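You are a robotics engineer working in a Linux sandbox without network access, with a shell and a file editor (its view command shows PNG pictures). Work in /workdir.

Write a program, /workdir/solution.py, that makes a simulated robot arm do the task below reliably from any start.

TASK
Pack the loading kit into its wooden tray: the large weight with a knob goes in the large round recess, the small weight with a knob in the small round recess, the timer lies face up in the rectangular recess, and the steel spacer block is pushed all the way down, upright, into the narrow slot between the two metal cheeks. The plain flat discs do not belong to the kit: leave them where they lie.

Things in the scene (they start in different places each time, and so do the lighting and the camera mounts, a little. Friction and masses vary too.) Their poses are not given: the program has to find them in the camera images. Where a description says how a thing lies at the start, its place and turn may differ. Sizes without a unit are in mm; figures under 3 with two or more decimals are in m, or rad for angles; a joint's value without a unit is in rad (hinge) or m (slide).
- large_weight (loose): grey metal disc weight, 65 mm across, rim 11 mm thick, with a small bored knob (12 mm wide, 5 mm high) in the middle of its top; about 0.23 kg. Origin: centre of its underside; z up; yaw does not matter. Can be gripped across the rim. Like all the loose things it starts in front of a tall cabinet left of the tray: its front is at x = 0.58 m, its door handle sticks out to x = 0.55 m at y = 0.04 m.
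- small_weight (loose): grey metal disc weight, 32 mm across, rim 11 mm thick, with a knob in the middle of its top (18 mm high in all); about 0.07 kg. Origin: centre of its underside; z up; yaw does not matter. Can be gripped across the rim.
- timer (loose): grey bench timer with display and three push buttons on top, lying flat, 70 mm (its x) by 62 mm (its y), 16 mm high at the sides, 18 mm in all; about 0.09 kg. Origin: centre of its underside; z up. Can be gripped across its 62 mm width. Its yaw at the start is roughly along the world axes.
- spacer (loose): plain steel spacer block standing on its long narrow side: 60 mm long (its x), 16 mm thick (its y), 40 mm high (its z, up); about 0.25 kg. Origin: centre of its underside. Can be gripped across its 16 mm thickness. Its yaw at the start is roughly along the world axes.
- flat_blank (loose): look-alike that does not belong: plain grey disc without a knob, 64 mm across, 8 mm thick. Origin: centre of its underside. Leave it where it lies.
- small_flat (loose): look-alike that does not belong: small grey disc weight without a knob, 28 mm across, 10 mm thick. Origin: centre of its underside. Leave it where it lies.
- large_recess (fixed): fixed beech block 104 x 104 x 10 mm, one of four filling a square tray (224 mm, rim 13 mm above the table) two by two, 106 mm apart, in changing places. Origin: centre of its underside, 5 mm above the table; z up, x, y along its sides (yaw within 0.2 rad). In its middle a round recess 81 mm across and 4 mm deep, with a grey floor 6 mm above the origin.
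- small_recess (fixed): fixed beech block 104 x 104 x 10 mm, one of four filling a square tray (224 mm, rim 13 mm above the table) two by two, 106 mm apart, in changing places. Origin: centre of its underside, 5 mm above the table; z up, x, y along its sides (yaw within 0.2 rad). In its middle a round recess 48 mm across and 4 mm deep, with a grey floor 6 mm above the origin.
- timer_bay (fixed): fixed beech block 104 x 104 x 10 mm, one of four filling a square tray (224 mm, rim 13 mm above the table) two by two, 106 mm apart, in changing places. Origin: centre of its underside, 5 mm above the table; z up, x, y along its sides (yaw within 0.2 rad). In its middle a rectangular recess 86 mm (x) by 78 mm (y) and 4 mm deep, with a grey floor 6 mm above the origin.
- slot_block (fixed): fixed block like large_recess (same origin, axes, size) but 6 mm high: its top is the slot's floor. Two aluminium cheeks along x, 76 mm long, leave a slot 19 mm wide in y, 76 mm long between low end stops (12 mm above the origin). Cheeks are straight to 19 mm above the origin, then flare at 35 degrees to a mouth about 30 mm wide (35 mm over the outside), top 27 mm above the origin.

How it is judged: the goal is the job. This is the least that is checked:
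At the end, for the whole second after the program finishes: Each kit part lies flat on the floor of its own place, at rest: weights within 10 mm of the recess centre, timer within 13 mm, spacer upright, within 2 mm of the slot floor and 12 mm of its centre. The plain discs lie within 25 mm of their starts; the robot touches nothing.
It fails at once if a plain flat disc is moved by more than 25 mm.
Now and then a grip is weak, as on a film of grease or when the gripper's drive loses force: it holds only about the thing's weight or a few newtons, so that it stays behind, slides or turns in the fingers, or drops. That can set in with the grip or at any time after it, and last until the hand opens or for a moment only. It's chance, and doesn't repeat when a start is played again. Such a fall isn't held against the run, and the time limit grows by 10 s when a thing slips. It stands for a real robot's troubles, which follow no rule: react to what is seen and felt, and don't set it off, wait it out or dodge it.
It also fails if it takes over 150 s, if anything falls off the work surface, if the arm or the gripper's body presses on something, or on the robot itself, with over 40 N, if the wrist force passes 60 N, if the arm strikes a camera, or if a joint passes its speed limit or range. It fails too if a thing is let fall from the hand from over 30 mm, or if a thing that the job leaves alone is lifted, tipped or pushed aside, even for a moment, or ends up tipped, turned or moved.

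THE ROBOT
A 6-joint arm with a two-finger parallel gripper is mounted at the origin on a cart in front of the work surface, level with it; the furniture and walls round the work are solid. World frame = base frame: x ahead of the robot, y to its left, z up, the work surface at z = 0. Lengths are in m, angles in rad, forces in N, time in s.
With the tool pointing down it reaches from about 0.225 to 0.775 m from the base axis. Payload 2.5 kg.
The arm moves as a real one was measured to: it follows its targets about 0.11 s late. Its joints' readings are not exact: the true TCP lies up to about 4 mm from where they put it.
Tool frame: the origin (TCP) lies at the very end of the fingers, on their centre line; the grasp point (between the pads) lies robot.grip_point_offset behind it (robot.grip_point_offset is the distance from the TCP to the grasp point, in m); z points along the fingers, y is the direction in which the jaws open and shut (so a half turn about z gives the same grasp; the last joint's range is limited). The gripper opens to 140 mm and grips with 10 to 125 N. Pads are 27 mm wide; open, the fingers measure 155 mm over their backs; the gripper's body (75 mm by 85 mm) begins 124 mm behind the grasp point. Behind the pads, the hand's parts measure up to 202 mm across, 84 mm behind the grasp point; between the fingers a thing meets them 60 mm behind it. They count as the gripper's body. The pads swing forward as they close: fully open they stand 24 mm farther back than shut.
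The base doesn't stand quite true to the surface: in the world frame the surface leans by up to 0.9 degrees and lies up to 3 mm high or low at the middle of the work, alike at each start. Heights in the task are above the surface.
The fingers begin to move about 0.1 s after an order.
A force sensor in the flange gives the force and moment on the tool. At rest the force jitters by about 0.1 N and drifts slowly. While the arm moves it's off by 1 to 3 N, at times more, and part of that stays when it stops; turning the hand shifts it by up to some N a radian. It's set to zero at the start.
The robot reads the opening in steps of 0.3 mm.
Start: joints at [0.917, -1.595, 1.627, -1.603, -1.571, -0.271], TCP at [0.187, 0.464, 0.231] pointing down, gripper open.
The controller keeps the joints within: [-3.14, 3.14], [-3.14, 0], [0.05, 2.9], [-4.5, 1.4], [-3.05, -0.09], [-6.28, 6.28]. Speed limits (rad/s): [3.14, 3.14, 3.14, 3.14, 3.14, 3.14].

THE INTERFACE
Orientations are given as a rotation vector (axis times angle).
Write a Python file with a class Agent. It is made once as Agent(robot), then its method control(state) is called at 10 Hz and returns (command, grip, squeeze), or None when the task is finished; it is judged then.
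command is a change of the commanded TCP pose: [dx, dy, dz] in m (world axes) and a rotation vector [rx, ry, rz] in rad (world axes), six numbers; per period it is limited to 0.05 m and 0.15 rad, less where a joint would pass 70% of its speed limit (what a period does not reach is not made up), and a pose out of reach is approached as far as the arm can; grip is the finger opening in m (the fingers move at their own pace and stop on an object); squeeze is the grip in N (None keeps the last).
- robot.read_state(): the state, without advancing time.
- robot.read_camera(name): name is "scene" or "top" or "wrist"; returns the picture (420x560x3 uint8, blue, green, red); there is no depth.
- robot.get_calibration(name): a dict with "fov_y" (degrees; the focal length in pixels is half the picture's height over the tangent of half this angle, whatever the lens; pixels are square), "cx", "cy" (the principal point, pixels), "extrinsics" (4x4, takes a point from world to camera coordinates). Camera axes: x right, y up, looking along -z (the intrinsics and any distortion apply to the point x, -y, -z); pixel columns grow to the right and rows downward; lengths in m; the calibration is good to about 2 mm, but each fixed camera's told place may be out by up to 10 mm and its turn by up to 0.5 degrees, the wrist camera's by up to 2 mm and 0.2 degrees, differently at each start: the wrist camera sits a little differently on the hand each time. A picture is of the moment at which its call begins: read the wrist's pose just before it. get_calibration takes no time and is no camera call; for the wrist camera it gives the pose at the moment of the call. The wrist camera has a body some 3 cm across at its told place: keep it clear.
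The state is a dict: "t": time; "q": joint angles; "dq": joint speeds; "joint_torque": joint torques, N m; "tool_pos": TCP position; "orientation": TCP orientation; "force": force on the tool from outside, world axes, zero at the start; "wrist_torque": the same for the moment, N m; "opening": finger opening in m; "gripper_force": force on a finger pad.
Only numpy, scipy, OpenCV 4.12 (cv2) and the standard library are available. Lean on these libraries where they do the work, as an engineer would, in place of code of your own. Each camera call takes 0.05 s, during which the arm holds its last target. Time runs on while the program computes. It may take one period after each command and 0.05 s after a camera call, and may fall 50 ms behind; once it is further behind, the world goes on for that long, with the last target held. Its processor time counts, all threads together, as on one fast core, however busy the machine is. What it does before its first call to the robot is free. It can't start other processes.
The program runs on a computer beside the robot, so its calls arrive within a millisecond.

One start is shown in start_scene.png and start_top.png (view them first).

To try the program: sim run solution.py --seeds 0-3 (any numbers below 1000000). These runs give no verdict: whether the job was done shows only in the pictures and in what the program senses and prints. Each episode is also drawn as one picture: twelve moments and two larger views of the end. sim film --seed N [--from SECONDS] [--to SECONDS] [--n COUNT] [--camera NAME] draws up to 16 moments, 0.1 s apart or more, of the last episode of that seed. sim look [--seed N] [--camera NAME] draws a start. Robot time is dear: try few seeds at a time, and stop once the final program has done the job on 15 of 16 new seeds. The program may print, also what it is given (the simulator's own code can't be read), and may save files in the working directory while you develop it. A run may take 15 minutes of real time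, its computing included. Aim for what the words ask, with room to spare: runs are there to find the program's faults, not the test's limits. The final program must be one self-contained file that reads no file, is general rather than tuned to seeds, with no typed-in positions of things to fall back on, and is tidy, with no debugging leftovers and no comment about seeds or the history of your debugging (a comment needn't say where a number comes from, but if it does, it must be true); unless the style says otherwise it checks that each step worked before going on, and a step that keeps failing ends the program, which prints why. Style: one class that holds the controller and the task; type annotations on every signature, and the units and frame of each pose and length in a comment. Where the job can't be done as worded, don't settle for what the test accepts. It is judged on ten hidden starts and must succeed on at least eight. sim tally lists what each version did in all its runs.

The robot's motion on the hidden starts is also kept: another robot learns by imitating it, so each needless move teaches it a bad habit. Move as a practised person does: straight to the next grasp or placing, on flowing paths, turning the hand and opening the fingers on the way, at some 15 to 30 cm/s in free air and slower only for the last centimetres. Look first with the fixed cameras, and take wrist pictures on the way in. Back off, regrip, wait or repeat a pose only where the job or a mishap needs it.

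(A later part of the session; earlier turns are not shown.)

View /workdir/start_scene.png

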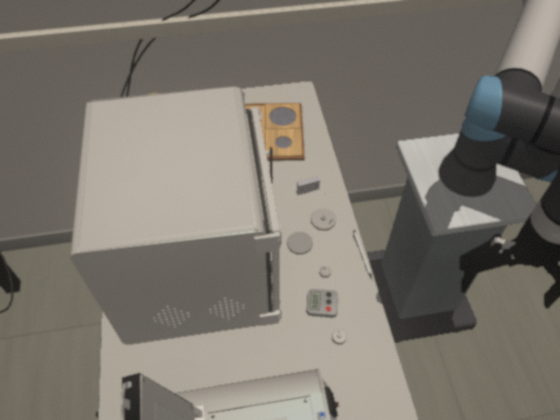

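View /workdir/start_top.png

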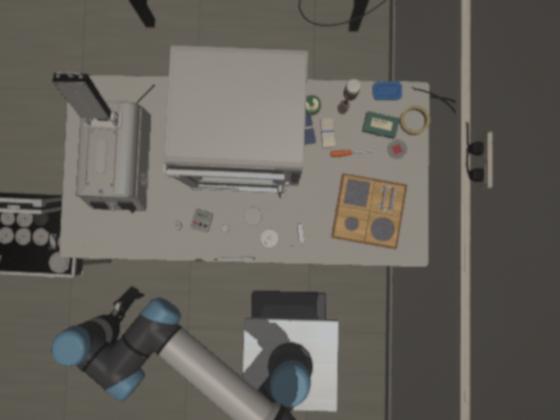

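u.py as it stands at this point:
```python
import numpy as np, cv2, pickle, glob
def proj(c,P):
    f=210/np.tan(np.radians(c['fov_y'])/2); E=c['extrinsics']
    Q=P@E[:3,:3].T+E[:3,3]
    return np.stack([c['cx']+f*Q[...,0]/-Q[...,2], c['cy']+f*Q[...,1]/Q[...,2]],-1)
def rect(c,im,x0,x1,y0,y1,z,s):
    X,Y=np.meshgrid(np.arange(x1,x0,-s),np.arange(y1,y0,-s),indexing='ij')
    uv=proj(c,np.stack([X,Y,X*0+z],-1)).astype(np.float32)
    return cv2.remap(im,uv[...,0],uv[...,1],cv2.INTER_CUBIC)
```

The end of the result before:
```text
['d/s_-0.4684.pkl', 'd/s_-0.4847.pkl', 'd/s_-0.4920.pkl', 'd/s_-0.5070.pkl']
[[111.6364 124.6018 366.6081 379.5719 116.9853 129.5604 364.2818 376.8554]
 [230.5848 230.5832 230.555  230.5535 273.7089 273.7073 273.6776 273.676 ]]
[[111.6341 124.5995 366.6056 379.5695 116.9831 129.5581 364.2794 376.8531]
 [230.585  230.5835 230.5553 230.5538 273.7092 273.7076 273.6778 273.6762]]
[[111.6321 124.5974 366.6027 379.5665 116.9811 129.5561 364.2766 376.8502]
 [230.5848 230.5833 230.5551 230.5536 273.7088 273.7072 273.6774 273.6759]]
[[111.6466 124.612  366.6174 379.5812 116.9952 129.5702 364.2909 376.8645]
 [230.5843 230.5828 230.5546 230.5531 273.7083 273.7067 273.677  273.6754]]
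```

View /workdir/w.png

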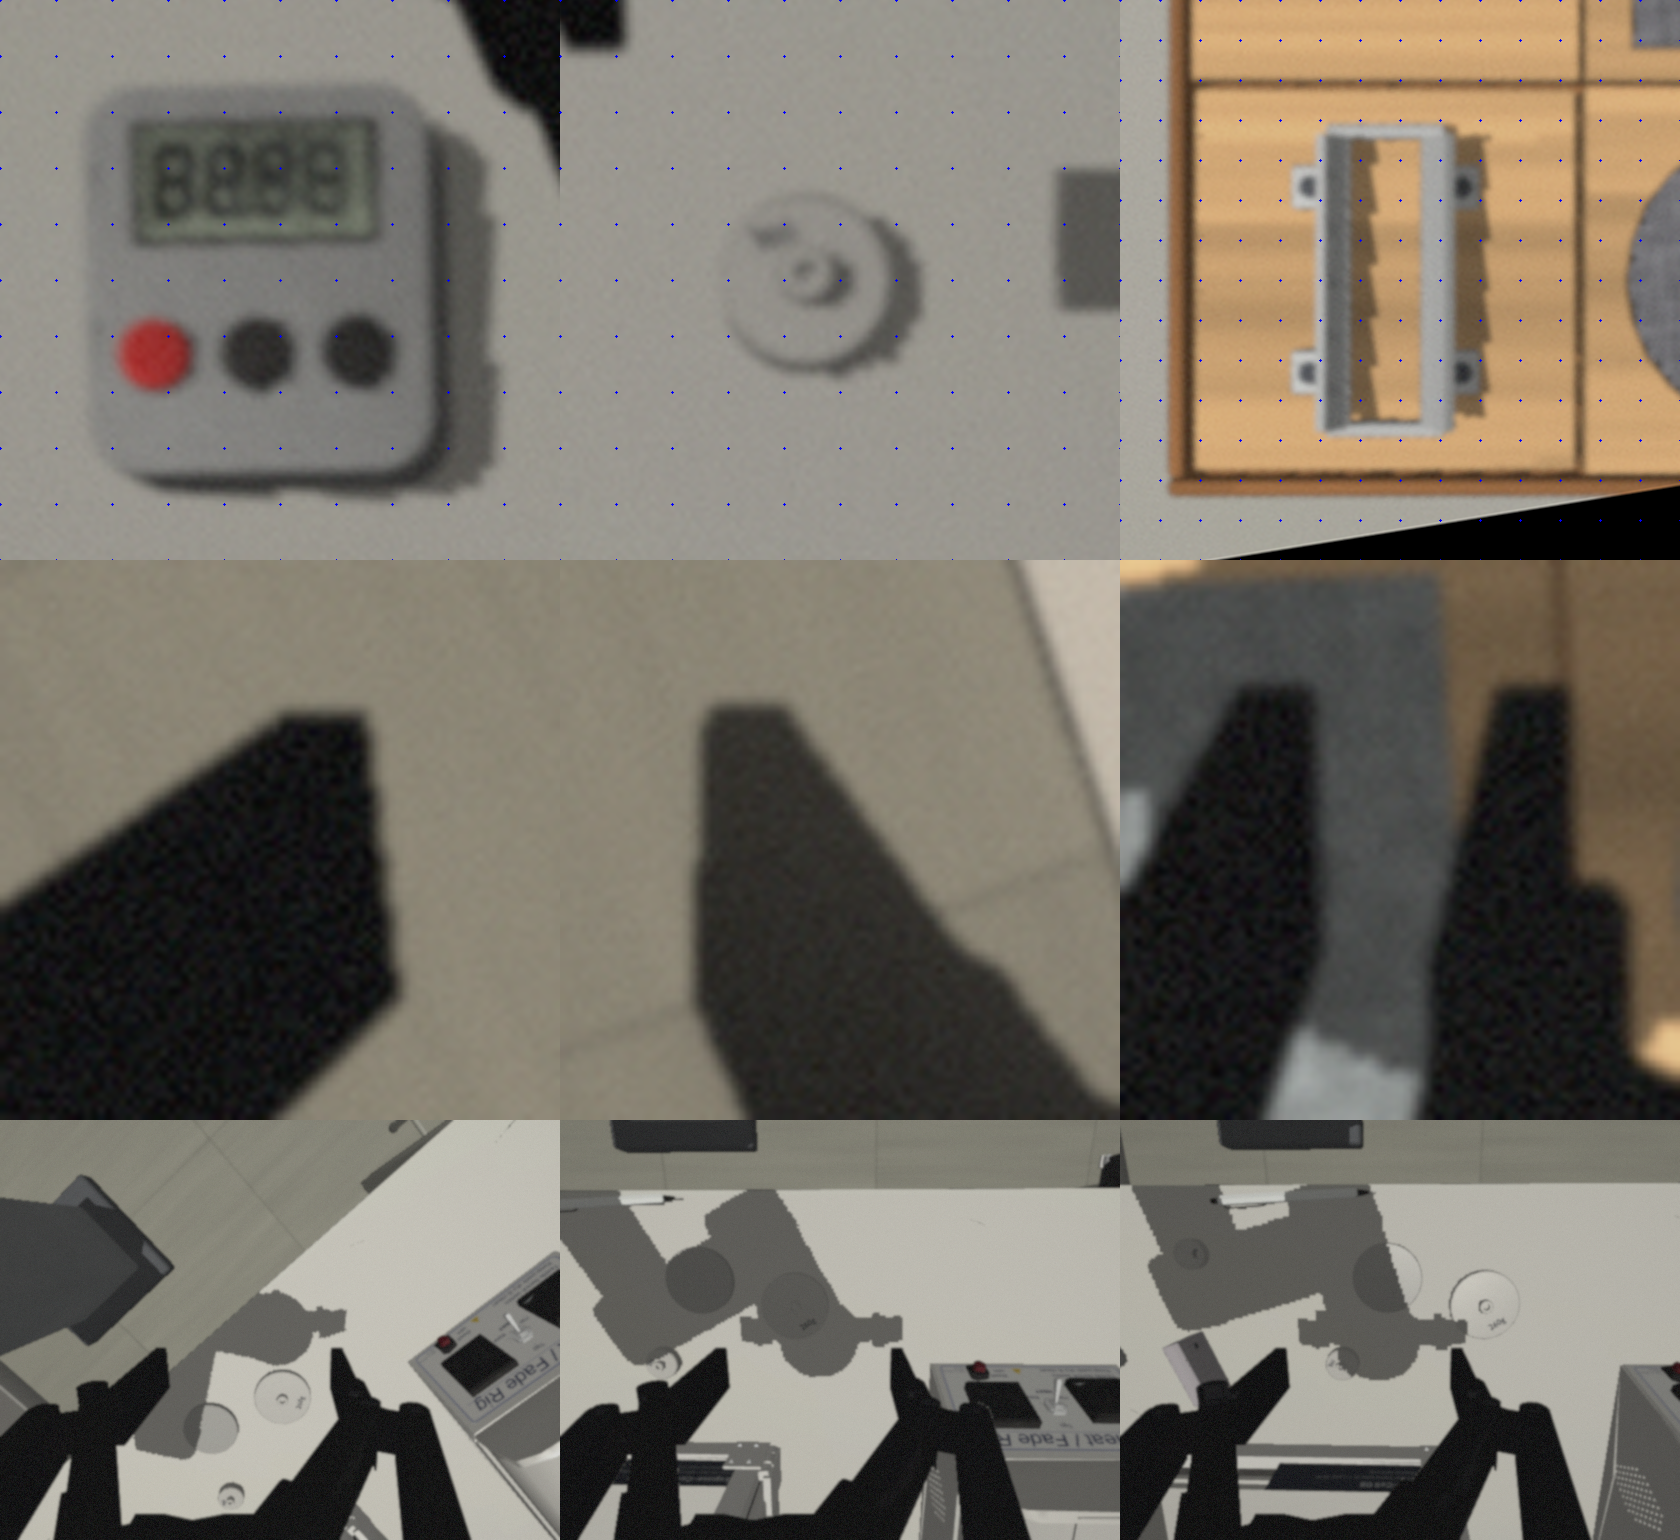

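```bash
cd /workdir; cat > vis.py <<'E'
"""Pack the loading kit into its tray.

Things are found by fitting 3-D edge models to pictures: roughly with the top camera, then exactly
with wrist pictures taken on the way. Lengths are in m, angles in rad, forces in N, time in s.

Pose of a thing: [x, y, z, yaw, pitch, roll] of the centre of its underside, world frame.
Pose of the hand: [x, y, z, yaw, tilt] of the TCP, world frame. Yaw is the heading of the tool's
x axis (the camera's side); tilt leans the hand toward that side, about the jaw axis.
Edge model: array (n, 4, 3) in the thing's own frame. Each row holds a point, the edge's direction
there, and two normals, of which one must face the camera for the point to be seen.
"""
from collections.abc import Callable, Generator, Sequence
from types import SimpleNamespace
from typing import Any

import cv2
import numpy as np
from scipy.optimize import linear_sum_assignment
from scipy.spatial.transform import Rotation

Array = np.ndarray
View = SimpleNamespace  # a picture's edges and its camera, see make_view
Thing = SimpleNamespace  # what is known of a thing, see make_thing
Order = tuple[Array, float, float]  # command, opening, squeeze
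Steps = Generator[Order, None, Any]

UP = np.array([0.0, 0.0, 1.0])


# ---------------------------------------------------------------------------------- edge models

def outline(length: float, width: float, radius: float, step: float) -> tuple[Array, Array]:
    """Points (m) and outward normals round a rounded rectangle centred in the plane z = 0."""
    core = np.array([length / 2 - radius, width / 2 - radius, 0.0])
    corners = core * [[1, 1, 0], [-1, 1, 0], [-1, -1, 0], [1, -1, 0]]
    on_arc = round(np.pi / 2 * radius / step)
    centres, angles = [], []
    for k, corner in enumerate(corners):
        side = corners[(k + 1) % 4] - corner
        on_side = round(np.linalg.norm(side) / step)
        centres += [corner] * on_arc + [corner + side * (i + 1) / (on_side + 1) for i in range(on_side)]
        angles += [k + (i + 0.5) / on_arc for i in range(on_arc)] + [k + 1] * on_side
    angles = np.array(angles) * np.pi / 2
    normals = np.stack([np.cos(angles), np.sin(angles), 0 * angles], axis=1)
    return np.array(centres) + radius * normals, normals


def rim(ring: tuple[Array, Array], z: float, facing: int = 0, x: float = 0.0, y: float = 0.0) -> Array:
    """Edge model of an outline centred at x, y, z (m, thing's frame).

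    It is seen from above (facing 0), or only from outside (1), or only from inside (-1).
    """
    points, normals = ring
    face = facing * normals if facing else 0 * normals + UP
    return np.stack([points + [x, y, z], np.cross(UP, normals), face, face], axis=1)


def circle(diameter: float, count: int) -> tuple[Array, Array]:
    """Outline of a circle (diameter in m)."""
    return outline(diameter, diameter, diameter / 2, np.pi * diameter / count)


def disc_edges(size: Sequence[float]) -> Array:
    """Edge model of a disc; size is its extent along its x, y, z (m)."""
    return np.concatenate([rim(circle(size[0], 40), size[2]), rim(circle(size[0], 20), 0.0, 1)])


def box_edges(size: Sequence[float]) -> Array:
    """Edge model of a box; size is its extent along its x, y, z (m)."""
    length, width, height = size
    uprights = [[[sx * length / 2, sy * width / 2, height * h], UP, [sx, 0, 0], [0, sy, 0]]
                for sx in (-1, 1) for sy in (-1, 1) for h in (0.3, 0.5, 0.7)]
    return np.concatenate([rim(outline(length, width, 0.0, 0.0035), height),
                           rim(outline(length, width, 0.0, 0.006), 0.0, 1), np.array(uprights)])


def timer_edges(size: Sequence[float]) -> Array:
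    """Edge model of the timer's case, display and buttons; size as for a box."""
    length, width, height = size
    return np.concatenate(
        [rim(outline(length, width, 0.010, 0.006), height), rim(outline(length, width, 0.010, 0.012), 0.0, 1),
         rim(outline(0.023, 0.044, 0.0, 0.010), height, x=0.0175)]
        + [rim(circle(0.0128, 12), 0.0175, x=-0.0133, y=y) for y in (-0.0183, 0.0, 0.0183)])


def tray_edges(cells: dict[str, Array]) -> Array:
    """Edge model of the borders of the tray's wood; cells holds each part's place (m, tray frame)."""
    border = outline(TRAY[0], TRAY[1], 0.0, 0.012)
    edges = [rim(border, 0.0, 1), rim(border, 0.013, -1)]
    for name, recess in RECESSES.items():
        ring = outline(*recess, 0.005)
        edges += [rim(ring, TRAY[2], 1, *cells[name]), rim(ring, TRAY_FLOOR, -1, *cells[name])]
    return np.concatenate(edges)


# Extents along each thing's own x, y, z (m), without knobs and buttons.
SIZES = {"timer": (0.070, 0.062, 0.016), "spacer": (0.060, 0.016, 0.040),
         "large_weight": (0.065, 0.065, 0.011), "flat_blank": (0.064, 0.064, 0.008),
         "small_weight": (0.032, 0.032, 0.011), "small_flat": (0.028, 0.028, 0.010),
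         "fallen_spacer": (0.060, 0.040, 0.016)}
KNOBS = {"large_weight": rim(circle(0.012, 20), 0.016), "small_weight": rim(circle(0.010, 20), 0.018)}
LOOK_ALIKES = {"large_weight": "flat_blank", "small_weight": "small_flat"}
DISCS = (*LOOK_ALIKES, *LOOK_ALIKES.values())
EDGES = {name: (disc_edges if name in DISCS else timer_edges if name == "timer" else box_edges)(size)
         for name, size in SIZES.items()}
TRAY = (0.224, 0.224, 0.015)  # m, extent up to the top of the blocks
TRAY_FLOOR = 0.011  # m above the table: floor of the recesses and of the slot
CELLS = 0.053 * np.array([[1, 1], [1, -1], [-1, 1], [-1, -1]])  # m, block centres, tray frame
RECESSES = {"large_weight": (0.081, 0.081, 0.0405), "small_weight": (0.048, 0.048, 0.024),
            "timer": (0.086, 0.078, 0.0)}  # m: length, width, corner radius


# --------------------------------------------------------------------------------------- vision

def turn(pose: Array) -> Array:
    """Rotation matrix from a thing's frame to the world frame."""
    return Rotation.from_euler("ZYX", pose[3:]).as_matrix()


def placed(edges: Array, pose: Array) -> Array:
    """An edge model moved into the world frame."""
    moved = (edges.reshape(-1, 3) @ turn(pose).T).reshape(edges.shape)
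    moved[:, 0] += pose[:3]
    return moved


def make_view(picture: Array, calibration: dict[str, Any], wood: bool = False, zoom: int = 1) -> View:
    """Edges of a picture: of its brightness, or of its woodenness, which shadows hardly alter."""
    focal = zoom * picture.shape[0] / 2 / np.tan(np.radians(calibration["fov_y"]) / 2)
    cx, cy = (zoom * (calibration[key] + 0.5) - 0.5 for key in ("cx", "cy"))
    extrinsics = calibration["extrinsics"]
    grey = cv2.cvtColor(picture.astype(np.float32), cv2.COLOR_BGR2GRAY)
    plane = grey
    if wood:
        plane = 30 * cv2.log((picture[..., 2] + np.float32(5)) / (picture[..., 0] + np.float32(5)))
    plane = cv2.resize(plane, None, fx=zoom, fy=zoom, interpolation=cv2.INTER_CUBIC)
    plane = cv2.GaussianBlur(plane, (0, 0), 1.0 if wood else 0.6 * zoom)
    dx, dy = (cv2.Scharr(plane, cv2.CV_32F, *order, scale=1 / 32) for order in ((1, 0), (0, 1)))
    view = View(matrix=np.array([[focal, 0, -cx], [0, -focal, -cy], [0, 0, -1]]) @ extrinsics[:3],
                eye=np.linalg.inv(extrinsics)[:3, 3],  # m, world frame
                plane=plane, gradient=cv2.merge([dx, dy]), faintest=1.0 if wood else 0.7 / zoom, field=None)
    if not wood:
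        # Each edge pixel's direction as two harmonics, spread over the pixels next to it.
        low = 100 * view.faintest
        found = cv2.Canny((100 * dx).astype(np.int16), (100 * dy).astype(np.int16), low, 1.6 * low, L2gradient=True)
        rows, columns = np.nonzero((found > 0) & (plane > 35))
        angle = np.arctan2(dy[rows, columns], dx[rows, columns])
        field = np.zeros((*plane.shape, 4), np.float32)
        field[rows, columns] = harmonics(angle)
        spread = np.array([0.2, 0.65, 1, 0.65, 0.2], np.float32)
        view.field = cv2.sepFilter2D(field, -1, spread, spread / spread.sum())
    return view


def harmonics(angle: Array) -> Array:
    """Codes of directions, whose dot product is 1 for parallel lines and falls off quickly."""
    return np.sqrt(0.5) * np.stack([f(k * angle) for k in (2, 4) for f in (np.cos, np.sin)], axis=-1)


def project(view: View, points: Array) -> Array:
    """Pixels (column, row) of points (m, world frame)."""
    image = points @ view.matrix[:, :3].T + view.matrix[:, 3]
    return image[..., :2] / image[..., 2:]


def sample(image: Array, pixels: Array) -> Array:
    """An image's values at a 2-D array of pixels; zero outside it."""
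    return cv2.remap(image, pixels.astype(np.float32), None, cv2.INTER_LINEAR)


def facing_edges(view: View, edges: Array) -> tuple[Array, Array, Array]:
    """Points (m, world frame), pixels and picture normals of the placed edges that face the camera."""
    edges = edges[(np.einsum("nfk,nk->nf", edges[:, 2:], view.eye - edges[:, 0]) > 0).any(axis=1)]
    pixels = project(view, edges[:, 0])
    along = project(view, edges[:, 0] + 1e-3 * edges[:, 1]) - pixels
    return edges[:, 0], pixels, along[:, ::-1] * [1, -1] / np.linalg.norm(along, axis=1, keepdims=True)


def grid(low: Sequence[float], high: Sequence[float], step: float) -> Array:
    """Points (n, 2) that fill a rectangle (m)."""
    return np.mgrid[low[0]:high[0] + 1e-9:step, low[1]:high[1] + 1e-9:step].reshape(2, -1).T


def match(views: Sequence[View], edges: Array, spots: Array, z: float,
          yaws: Sequence[float]) -> tuple[Array, Array]:
    """Try a model at each spot (x, y) at height z (m, world frame): its best pose and score there."""
    middle = spots.mean(axis=0)
    scores = np.zeros((len(yaws), len(spots)))
    for row, yaw in zip(scores, yaws):
        model = placed(edges, np.array([*middle, z, yaw, 0, 0]))
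        for view in views:
            points, _, normals = facing_edges(view, model)
            centred = (points @ view.matrix[:, :3].T + view.matrix[:, 3]).astype(np.float32)
            shifts = ((spots - middle) @ view.matrix[:, :2].T).astype(np.float32)
            u, v, w = (np.add.outer(centred[:, k], shifts[:, k]) for k in range(3))
            found = cv2.remap(view.field, u / w, v / w, cv2.INTER_NEAREST)
            wanted = harmonics(np.arctan2(normals[:, 1], normals[:, 0])).astype(np.float32)
            row += (found @ wanted[:, :, None]).clip(0, 1).mean(axis=0)[:, 0] / len(views)
    poses = np.zeros((len(spots), 6))
    poses[:, :2], poses[:, 2], poses[:, 3] = spots, z, np.asarray(yaws)[scores.argmax(axis=0)]
    return poses, scores.max(axis=0)


def edge_offsets(view: View, pixels: Array, normals: Array, reach: int) -> Array:
    """Pixels along each normal to the nearest edge running the same way; inf if none is in reach."""
    steps = np.arange(-reach - 1, reach + 2)
    gradient = sample(view.gradient, pixels[:, None] + steps[:, None] * normals[:, None])
    across = np.abs(gradient @ normals[:, :, None])[..., 0]
    before, here, after = across[:, :-2], across[:, 1:-1], across[:, 2:]
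    peak = ((here >= before) & (here > after) & (here > view.faintest)
            & (here > 0.9 * np.linalg.norm(gradient[:, 1:-1], axis=2))
            & (here > 0.15 * across.max(axis=1, keepdims=True)))
    fine = (after - before) / np.maximum(2 * (2 * here - before - after), 1e-6)
    offsets = np.where(peak, steps[1:-1] + fine, np.inf)
    return offsets[np.arange(len(offsets)), np.abs(offsets).argmin(axis=1)]


def support(views: Sequence[View], edges: Array, pose: Array) -> Array:
    """For each view, the share of a model's edges that it shows where the pose puts them."""
    model = placed(edges, pose)
    return np.array([np.exp(-0.5 * edge_offsets(view, *facing_edges(view, model)[1:], 2) ** 2).mean()
                     for view in views])


def fit(views: Sequence[View], edges: Array, guess: Array, slack: Sequence[float],
        reaches: Sequence[int] = (4, 3, 2, 2)) -> Array:
    """Refine a pose on the views' edges; slack is how far each of its six numbers may be off."""
    pose = guess.copy()
    prior = np.diag(1 / (np.square(slack) + 1e-12))
    for reach in reaches:
        model = placed(edges, pose)
        c, s = np.cos(pose[3]), np.sin(pose[3])
        axes = np.array([UP, [-s, c, 0], [c, s, 0]])
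        lhs, rhs = prior.copy(), prior @ (guess - pose)
        for view in views:
            points, pixels, normals = facing_edges(view, model)
            offsets = edge_offsets(view, pixels, normals, reach)
            weights = 1 / (1 + (2 * offsets / reach) ** 2) ** 2
            depths = points @ view.matrix[2, :3] + view.matrix[2, 3]
            lines = np.column_stack([normals, -(normals * pixels).sum(axis=1)])
            by_shift = lines @ view.matrix[:, :3] / depths[:, None]
            jacobian = np.hstack([by_shift, np.cross(points - pose[:3], by_shift) @ axes.T])
            lhs += jacobian.T * weights @ jacobian
            rhs += jacobian.T * weights @ np.where(weights > 0, offsets, 0)
        pose += np.linalg.solve(lhs, rhs)
    return pose


def distance(size: Sequence[float], pose: Array, points: Array, round_: bool = False) -> Array:
    """Horizontal distance (m) of points (world frame) from a thing's footprint; negative inside."""
    local = (points[..., :2] - pose[:2]) @ turn(pose)[:2, :2]
    radius = size[0] / 2 if round_ else 0.0
    beyond = np.abs(local) - np.array(size[:2]) / 2 + radius
    return np.linalg.norm(beyond.clip(0), axis=-1) + beyond.max(axis=-1).clip(None, 0) - radius


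def find_tray(view: View) -> tuple[Array, dict[str, Array]]:
    """The tray's pose and each part's place in it (m, tray frame), from the top camera's wood view."""
    step, low = 0.002, np.array([0.30, -0.55])  # m, world frame: a map of the table right of the cabinet
    spots = np.moveaxis(np.mgrid[:230, :260], 0, -1) * step + low
    plan = sample(view.plane, project(view, np.dstack([spots, np.full(spots.shape[:2], TRAY[2])])))
    wood = (plan > (np.median(plan) + np.percentile(plan, 95)) / 2).astype(np.uint8)
    cv2.drawContours(wood, cv2.findContours(wood, cv2.RETR_EXTERNAL, cv2.CHAIN_APPROX_SIMPLE)[0], -1, 1, cv2.FILLED)
    wood = cv2.morphologyEx(wood, cv2.MORPH_OPEN, np.ones((21, 21), np.uint8))
    blobs = cv2.findContours(wood, cv2.RETR_EXTERNAL, cv2.CHAIN_APPROX_SIMPLE)[0]
    squares = [box for box in map(cv2.minAreaRect, blobs) if np.allclose(np.array(box[1]) * step, TRAY[0], atol=0.02)]
    if not squares:
        raise RuntimeError("the tray is not in the top picture")
    centre, _, degrees = squares[0]
    pose = np.array([*(low + step * np.array(centre[::-1])), 0, np.radians((45 - degrees) % 90 - 45), 0, 0])
    patch = grid((-0.048, -0.048), (0.048, 0.048), 0.003)
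    patterns = {name: distance(size, np.zeros(6), patch, size[2] > 0) > 0 for name, size in RECESSES.items()}
    patterns["spacer"] = (np.abs(patch[:, 0]) > 0.038) | (np.abs(np.abs(patch[:, 1]) - 0.014) > 0.006)
    likeness = []
    for cell in CELLS:
        points = np.column_stack([patch + cell, np.full(len(patch), TRAY[2])]) @ turn(pose).T + pose[:3]
        seen = sample(view.plane, project(view, points)[None])[0]
        likeness.append([np.corrcoef(seen, pattern)[0, 1] for pattern in patterns.values()])
    order = linear_sum_assignment(np.transpose(likeness), maximize=True)[1]
    return pose, dict(zip(patterns, CELLS[order]))
E
cat > a3.py <<'E'
from vis import *
import u,pickle,glob,time
from scipy.optimize import least_squares
np.set_printoptions(precision=4,suppress=True,linewidth=160)
cv2.setNumThreads(1)
F=pickle.load(open('d/s_-0.4847.pkl','rb'))[0]
for ob in ([(9,408,242),(12,370,246),(15,502,246)],[(9,470,313),(12,420,333),(14,492,340)]):
    r=least_squares(lambda p:np.concatenate([u.proj(F[i][2],p)-(a,b) for i,a,b in ob]),[.5,.5,0]);print(r.x,r.fun)
def survey(fr):
    v=make_view(fr[0][3],fr[0][2],zoom=2); w=make_view(fr[0][3],fr[0][2],wood=True)
    tray,cells=find_tray(w); tray=fit([w],tray_edges(cells),tray,(.01,.01,0,.1,0,0))
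    spots=grid((.37,-.16),(.575,.47),.0022); spots=spots[distance(TRAY,tray,spots)>.015]; T={};sc=[]
    for n in ['timer','large_weight','flat_blank','spacer','small_weight','small_flat']:
        sp=spots
        for k,p in T.items(): sp=sp[distance(SIZES[k],p,sp,k in DISCS)>SIZES[n][1]/2]
        e=EDGES[n]; e=e[e[:,2,2]>0][::2 if n=='timer' else 1]
        P,S=match([v],e,sp,0,[0] if n in DISCS else np.arange(-.6,.61,.12))
        T[n]=fit([v],e,P[S.argmax()],(.01,.01,0,.1*(n not in DISCS),0,0)); sc.append((S.max(),S[np.linalg.norm(sp-T[n][:2],axis=1)>.03].max()))
    return v,tray,cells,T,sc
if __name__=='__main__':
  o=[]
  for f in sorted(glob.glob('d/[qs]_*')):
    fr=pickle.load(open(f,'rb'))[0];t=time.process_time()
    v,tray,cells,T,sc=survey(fr);t=time.process_time()-t
    im=cv2.resize(fr[0][3],None,fx=2,fy=2,interpolation=cv2.INTER_CUBIC)
    for n,e,p in [(n,EDGES[n],p) for n,p in T.items()]+[('t',tray_edges(cells),tray)]:
        for q in facing_edges(v,placed(e,p))[1].round().astype(int): im[q[1],q[0]]=(0,0,255) if 'flat' in n else (255,0,0)
    c=project(v,np.array([.52,0,0])).astype(int);o.append(im[c[1]-110:c[1]+110,c[0]-290:c[0]+290])
    st,c=fr[4][1:3];M=Rotation.from_rotvec(st['orientation']).as_matrix()
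    e=np.concatenate([[[[x,s*.07,.0235],[1,0,0],UP,UP] for x in np.linspace(-.01,.01,12)]+[[[.0135,s*y,.0235],[0,1,0],UP,UP] for y in (.0725,.0735,.0745)] for s in (-1,1)])
    g=np.r_[st['tool_pos'],np.arctan2(M[1,0],M[0,0]),0,0];wv=make_view(fr[4][3],c);wv.faintest=6
    p=fit([wv],e,g,(.005,.005,.005,0,0,0),(8,6,3,2))
    print(f,round(t,2),np.array(sc).round(2).ravel(),((p-g)[:3]@M*1000).round(1),support([wv],e,p).round(2))
  cv2.imwrite('w.png',np.hstack([np.vstack((o+o)[i:i+7]) for i in (0,7,14)]))
E
OMP_NUM_THREADS=1 python3 a3.py
```

View /workdir/w.png

```text
[0.5065 0.5032 0.0147] [ 0.6824  0.8584  0.2992 -1.4781 -0.3058  0.4576]
[0.538  0.5086 0.1181] [  6.1084  -4.3934 -13.9431   1.4099   6.9869  -1.8932]
d/q_-0.4692.pkl 0.34 [0.44 0.17 0.66 0.54 0.48 0.17 0.4  0.3  0.65 0.51 0.42 0.2 ] [-0.4  0.2 -3.1] [0.96]
d/q_-0.4805.pkl 0.3 [0.44 0.21 0.75 0.62 0.6  0.2  0.48 0.31 0.63 0.55 0.45 0.19] [-2.6  0.1 -2.5] [0.99]
d/q_-0.4839.pkl 0.26 [0.45 0.24 0.56 0.53 0.57 0.18 0.36 0.32 0.46 0.39 0.39 0.19] [-1.9 -0.  -2.4] [0.98]
d/q_-0.4849.pkl 0.24 [0.43 0.21 0.55 0.5  0.54 0.18 0.42 0.32 0.47 0.41 0.36 0.18] [-1.8  1.  -3.4] [0.99]
d/q_-0.4854.pkl 0.27 [0.53 0.21 0.52 0.47 0.5  0.19 0.59 0.28 0.48 0.47 0.56 0.2 ] [-2.7 -0.9 -1. ] [0.99]
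d/q_-0.4862.pkl 0.28 [0.5  0.22 0.64 0.58 0.55 0.15 0.45 0.3  0.48 0.47 0.76 0.15] [-1.5  1.5 -2.4] [0.99]
d/q_-0.4896.pkl 0.24 [0.5  0.26 0.72 0.62 0.63 0.19 0.34 0.28 0.83 0.42 0.38 0.19] [-1.3 -1.5 -2.9] [0.99]
d/q_-0.4931.pkl 0.26 [0.41 0.22 0.53 0.49 0.55 0.16 0.4  0.32 0.59 0.49 0.38 0.18] [-0.2  1.  -1.1] [0.99]
d/q_-0.4956.pkl 0.24 [0.54 0.23 0.58 0.54 0.6  0.16 0.49 0.28 0.5  0.43 0.51 0.17] [-1.   0.2 -3.3] [0.96]
d/q_-0.4967.pkl 0.24 [0.48 0.2  0.61 0.49 0.48 0.23 0.41 0.31 0.51 0.39 0.44 0.17] [-2.8  0.7 -3.1] [0.97]
d/q_-0.4973.pkl 0.24 [0.47 0.22 0.65 0.46 0.45 0.21 0.41 0.29 0.7  0.44 0.47 0.17] [-2.2 -0.1 -2.2] [0.99]
d/q_-0.5006.pkl 0.25 [0.35 0.22 0.58 0.58 0.53 0.18 0.39 0.31 0.39 0.39 0.36 0.14] [-1.6  1.2 -2. ] [0.98]
d/q_-0.5014.pkl 0.24 [0.59 0.19 0.8  0.56 0.57 0.19 0.61 0.3  0.46 0.23 0.36 0.19] [-1.8 -0.6 -1.8] [0.98]
d/q_-0.5019.pkl 0.26 [0.37 0.18 0.64 0.46 0.42 0.21 0.51 0.43 0.46 0.45 0.5  0.23] [-3.2  1.2 -1. ] [0.99]
d/q_-0.5052.pkl 0.28 [0.44 0.21 0.63 0.47 0.46 0.27 0.55 0.43 0.64 0.49 0.44 0.3 ] [-2.2  0.7 -2. ] [0.98]
d/q_-0.5053.pkl 0.24 [0.44 0.23 0.67 0.58 0.56 0.28 0.49 0.37 0.62 0.43 0.45 0.29] [-1.3  0.4 -0.3] [0.95]
d/s_-0.4684.pkl 0.25 [0.53 0.22 0.84 0.55 0.58 0.2  0.65 0.27 0.69 0.5  0.48 0.19] [-2.5 -1.  -2. ] [0.95]
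d/s_-0.4847.pkl 0.29 [0.55 0.2  0.6  0.55 0.55 0.18 0.41 0.36 0.43 0.31 0.35 0.17] [-1.4  0.4 -2.8] [0.99]
d/s_-0.4920.pkl 0.29 [0.39 0.2  0.75 0.45 0.43 0.17 0.37 0.32 0.52 0.4  0.39 0.15] [-3.1  0.8 -1.5] [0.98]
d/s_-0.5070.pkl 0.28 [0.43 0.21 0.56 0.55 0.51 0.19 0.42 0.25 0.52 0.39 0.42 0.15] [-2.7  0.8 -2.5] [0.99]
```

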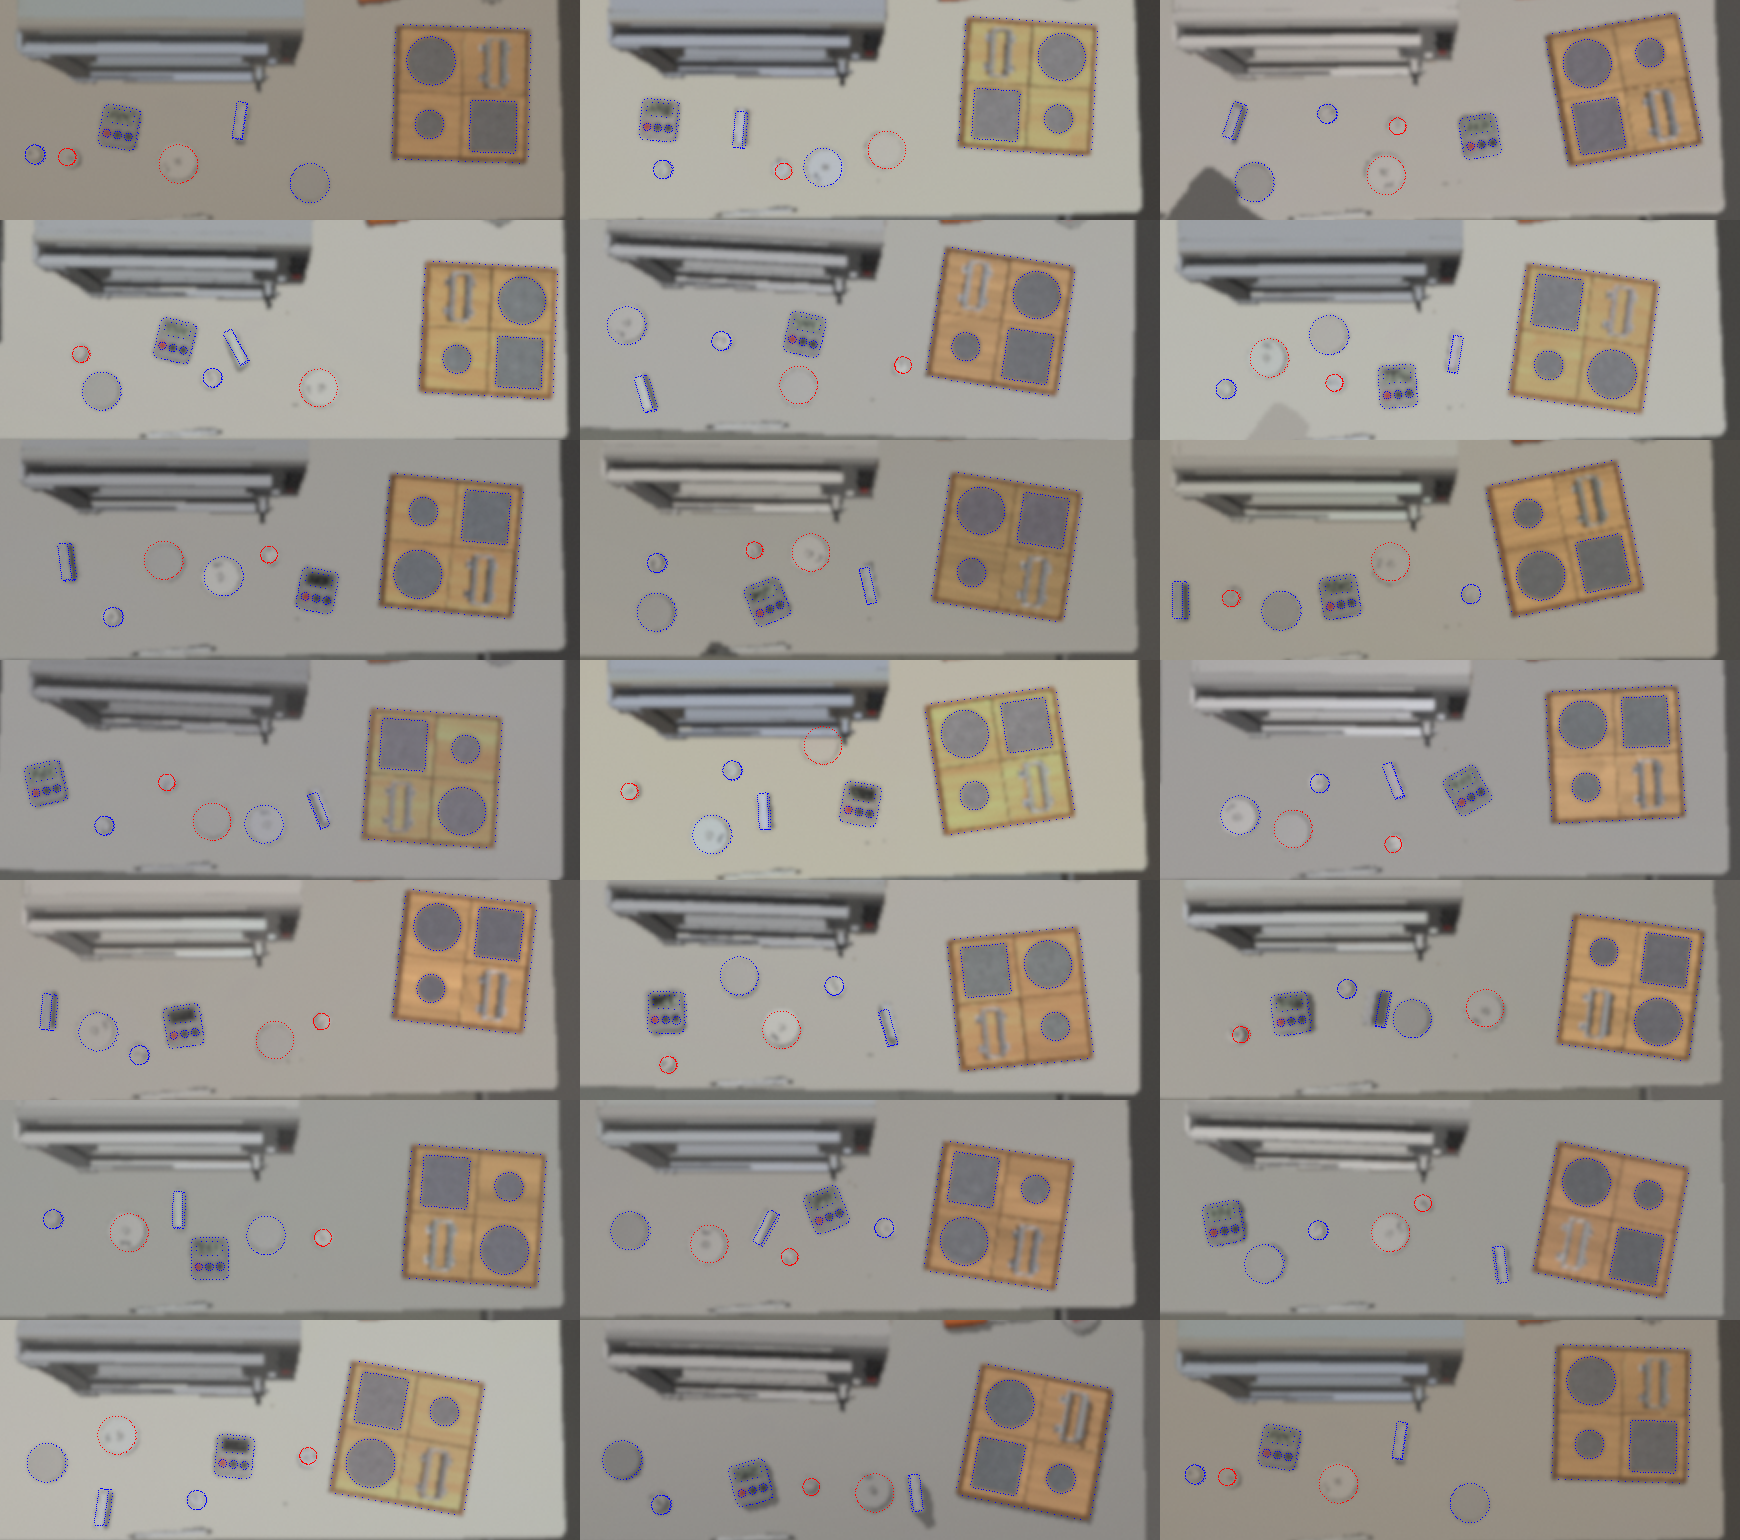

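```bash
cd /workdir; cat > a4.py <<'E'
from a3 import *
o=[]
for f in sorted(glob.glob('d/s_*')):
    fr=pickle.load(open(f,'rb'))[0]
    v,tray,cells,T,sc=survey(fr);t=time.process_time()
    V=[make_view(x[3],x[2]) for x in fr[10:]];print(f,(time.process_time()-t)/len(V))
    for a,x in zip(V,fr[10:]): a.im=x[3]
    row=[]
    for n,p in T.items():
        pts=placed(EDGES[n],p)[:,0]
        vs=[a for a in V if (sample(a.plane,project(a,pts)[None])>45).mean()>.8]
        vs=sorted(vs,key=lambda a:abs(a.eye[1]-p[1]-.08))[:4]
        names=[n] if n not in DISCS else [k for k in DISCS if abs(SIZES[k][0]-SIZES[n][0])<.01]
        for k in names:
            t=time.process_time()
            P,S=match(vs[:3],EDGES[k],grid(p[:2]-.035,p[:2]+.035,.0015),0,[0] if n in DISCS else p[3]+np.arange(-2,3)*.06)
            q=fit(vs,EDGES[k],P[S.argmax()],(.01,.01,.003,.1*(n not in DISCS),0,0))
            print('%-13s'%k,S.max().round(2),q[:4],support(vs,EDGES[k],q).round(2),support(vs,KNOBS[k],q).round(2) if k in KNOBS else '',round(time.process_time()-t,3), sample(v.plane,project(v,np.c_[grid(p[:2]-.007,p[:2]+.007,.002),np.full(64,.013)])[None]).std().round(1))
        a=vs[0];c=project(a,q[:3]).astype(int);im=cv2.resize(a.im,None,fx=2,fy=2)
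        for w in (facing_edges(a,placed(EDGES[k],q))[1]*2+.5).round().astype(int): cv2.circle(im,tuple(map(int,w)),1,(0,0,255),-1)
        row.append(cv2.getRectSubPix(im,(260,260),(float(c[0]*2),float(c[1]*2))))
    o.append(np.hstack(row))
    W=[make_view(x[3],x[2],wood=True) for x in fr[22:]]
    for ws in (W,W[:3],W[-1:]):
        q=fit(ws,tray_edges(cells),tray,(.02,.02,.003,.03,.005,.005),(24,16,8,4,2,2));print('tray',q-tray,support(ws,tray_edges(cells),q).round(2))
cv2.imwrite('w.png',np.vstack(o))
E
OMP_NUM_THREADS=1 python3 a4.py
```

View /workdir/w.png

```text
[0.5065 0.5032 0.0147] [ 0.6824  0.8584  0.2992 -1.4781 -0.3058  0.4576]
[0.538  0.5086 0.1181] [  6.1084  -4.3934 -13.9431   1.4099   6.9869  -1.8932]
d/s_-0.4684.pkl 0.009417632631578951
timer         0.7 [0.4569 0.1709 0.     0.1714] [0.79 0.78 0.78 0.79]  0.023 7.0
large_weight  0.69 [ 0.4355  0.2705 -0.0033  0.    ] [0.78 0.71 0.7  0.66] [0.   0.01 0.09 0.04] 0.005 0.1
flat_blank    0.79 [0.4357 0.2704 0.001  0.    ] [0.75 0.8  0.76 0.64]  0.005 0.1
large_weight  0.71 [ 0.5084  0.0848 -0.0021  0.    ] [0.83 0.78 0.68 0.71] [0.36 0.36 0.34 0.27] 0.005 4.6
flat_blank    0.75 [ 0.5083  0.0839 -0.0002 -0.    ] [0.76 0.78 0.68 0.64]  0.005 4.6
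spacer        0.65 [0.4534 0.4311 0.0011 0.0109] [0.81 0.79 0.78 0.53]  0.014 18.5
small_weight  0.35 [ 0.4566 -0.0473 -0.0046  0.    ] [0.46 0.53 0.37 0.4 ] [0.13 0.04 0.03 0.05] 0.005 3.6
small_flat    0.6 [ 0.4567 -0.0493 -0.0009  0.    ] [0.74 0.71 0.72 0.68]  0.005 3.6
small_weight  0.76 [ 0.4629  0.3499  0.0022 -0.    ] [0.79 0.7  0.78 0.73] [0.4  0.35 0.54 0.53] 0.005 1.4
small_flat    0.62 [ 0.462   0.3506  0.0008 -0.    ] [0.72 0.7  0.7  0.64]  0.004 1.4
tray [ 0.0069 -0.0013 -0.0037  0.0023  0.0124  0.0037] [0.16 0.19 0.22 0.24 0.22 0.23 0.24]
tray [ 0.0083 -0.0081 -0.0027  0.0022  0.009  -0.006 ] [0.2  0.29 0.31]
tray [ 0.006   0.0019 -0.0046  0.0023  0.0009  0.0009] [0.25]
d/s_-0.4847.pkl 0.008347820000000006
timer         0.66 [ 0.488  -0.0183 -0.0007  0.4899] [0.78 0.71 0.77 0.71]  0.019 7.4
large_weight  0.71 [ 0.4474  0.3712  0.0031 -0.    ] [0.72 0.86 0.69 0.85] [0.44 0.38 0.29 0.25] 0.005 6.3
flat_blank    0.62 [ 0.4468  0.3717  0.008  -0.    ] [0.77 0.87 0.65 0.8 ]  0.004 6.3
large_weight  0.63 [ 0.4235  0.2808 -0.003  -0.    ] [0.76 0.85 0.73 0.7 ] [0.09 0.12 0.18 0.26] 0.005 0.4
flat_blank    0.81 [0.4232 0.2811 0.0021 0.    ] [0.85 0.87 0.72 0.7 ]  0.005 0.4
spacer        0.67 [0.5043 0.1034 0.001  0.3475] [0.7  0.79 0.75 0.83]  0.015 3.8
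small_weight  0.53 [0.5062 0.2356 0.0016 0.    ] [0.71 0.65 0.57 0.59] [0.01 0.13 0.35 0.3 ] 0.005 6.3
small_flat    0.41 [ 0.5043  0.2354  0.0022 -0.    ] [0.53 0.59 0.35 0.41]  0.005 6.3
small_weight  0.31 [ 0.3983  0.1034 -0.0004 -0.    ] [0.4  0.34 0.36 0.33] [0.25 0.02 0.13 0.05] 0.005 9.2
small_flat    0.62 [0.4008 0.103  0.0001 0.    ] [0.76 0.76 0.63 0.7 ]  0.004 9.2
tray [ 0.0012  0.0077 -0.0031 -0.0139 -0.0095 -0.0229] [0.26 0.3  0.28 0.21 0.22 0.23 0.22]
tray [ 0.0016  0.0067 -0.0033 -0.0179 -0.0113 -0.0098] [0.19 0.23 0.2 ]
tray [ 0.0009  0.0104 -0.0038  0.002  -0.0036 -0.0022] [0.66]
d/s_-0.4920.pkl 0.004825877894736845
timer         0.65 [ 0.4841  0.2698 -0.0009  0.0911] [0.74 0.71 0.72 0.67]  0.023 7.5
large_weight  0.53 [ 0.4676  0.0675 -0.0025 -0.    ] [0.52 0.73 0.39 0.62] [0.11 0.11 0.02 0.09] 0.006 0.2
flat_blank    0.69 [ 0.4683  0.0684 -0.0007 -0.    ] [0.63 0.77 0.66 0.66]  0.006 0.2
large_weight  0.69 [ 0.4767 -0.0567 -0.0021 -0.    ] [0.56 0.72 0.73 0.69] [0.1  0.48 0.23 0.36] 0.006 6.9
flat_blank    0.72 [ 0.4774 -0.0572  0.0005 -0.    ] [0.6  0.77 0.74 0.69]  0.005 6.9
spacer        0.56 [ 0.4898  0.1348 -0.0005 -0.2018] [0.81 0.63 0.63 0.76]  0.014 12.9
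small_weight  0.45 [ 0.5218  0.177  -0.003  -0.    ] [0.64 0.63 0.35 0.33] [0.15 0.18 0.32 0.28] 0.006 7.1
small_flat    0.66 [ 0.5245  0.1783 -0.0022  0.    ] [0.78 0.69 0.73 0.8 ]  0.005 7.1
small_weight  0.54 [0.4504 0.3663 0.0001 0.    ] [0.52 0.66 0.51 0.74] [0.31 0.26 0.34 0.22] 0.005 12.6
small_flat    0.42 [ 0.4497  0.3691 -0.0003  0.    ] [0.46 0.46 0.35 0.47]  0.005 12.6
tray [-0.005  -0.0017 -0.005   0.0037  0.0036  0.008 ] [0.09 0.3  0.49 0.7  0.75 0.72 0.71]
tray [-0.0041 -0.0027 -0.0063  0.007   0.0003  0.0093] [0.12 0.35 0.51]
tray [-0.0053 -0.0015 -0.0051  0.0033  0.0004  0.0002] [0.75]
d/s_-0.5070.pkl 0.004558085263157895
timer         0.73 [0.4938 0.3779 0.0004 0.1787] [0.81 0.78 0.77 0.73]  0.019 6.5
large_weight  0.66 [ 0.4275  0.3072 -0.004  -0.    ] [0.79 0.76 0.85 0.71] [0.05 0.03 0.23 0.27] 0.006 0.2
flat_blank    0.81 [0.4273 0.3077 0.0015 0.    ] [0.8  0.8  0.81 0.77]  0.006 0.2
large_weight  0.6 [ 0.4769  0.1022 -0.0015  0.    ] [0.67 0.55 0.66 0.75] [0.18 0.29 0.46 0.25] 0.006 3.4
flat_blank    0.6 [ 0.4769  0.1013  0.0005 -0.    ] [0.61 0.61 0.73 0.79]  0.005 3.4
spacer        0.56 [ 0.4291 -0.0843 -0.001   0.1493] [0.87 0.77 0.72 0.72]  0.014 8.7
small_weight  0.39 [ 0.4826  0.2261 -0.0027 -0.    ] [0.5  0.4  0.54 0.63] [0.09 0.23 0.2  0.17] 0.005 6.8
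small_flat    0.61 [0.4833 0.2251 0.0003 0.    ] [0.68 0.6  0.79 0.78]  0.004 6.8
small_weight  0.74 [0.5283 0.0466 0.0007 0.    ] [0.85 0.81 0.67 0.62] [0.29 0.36 0.29 0.31] 0.005 6.1
small_flat    0.48 [ 0.5301  0.0476  0.001  -0.    ] [0.55 0.59 0.45 0.35]  0.005 6.1
tray [-0.     -0.0002 -0.0038  0.0109  0.0083  0.0082] [0.26 0.45 0.7  0.74 0.7  0.69 0.69]
tray [ 0.0005 -0.0002 -0.0035  0.0101  0.0028  0.007 ] [0.3  0.52 0.69]
tray [-0.0004 -0.0002 -0.0042  0.0114  0.0021  0.0012] [0.71]
```

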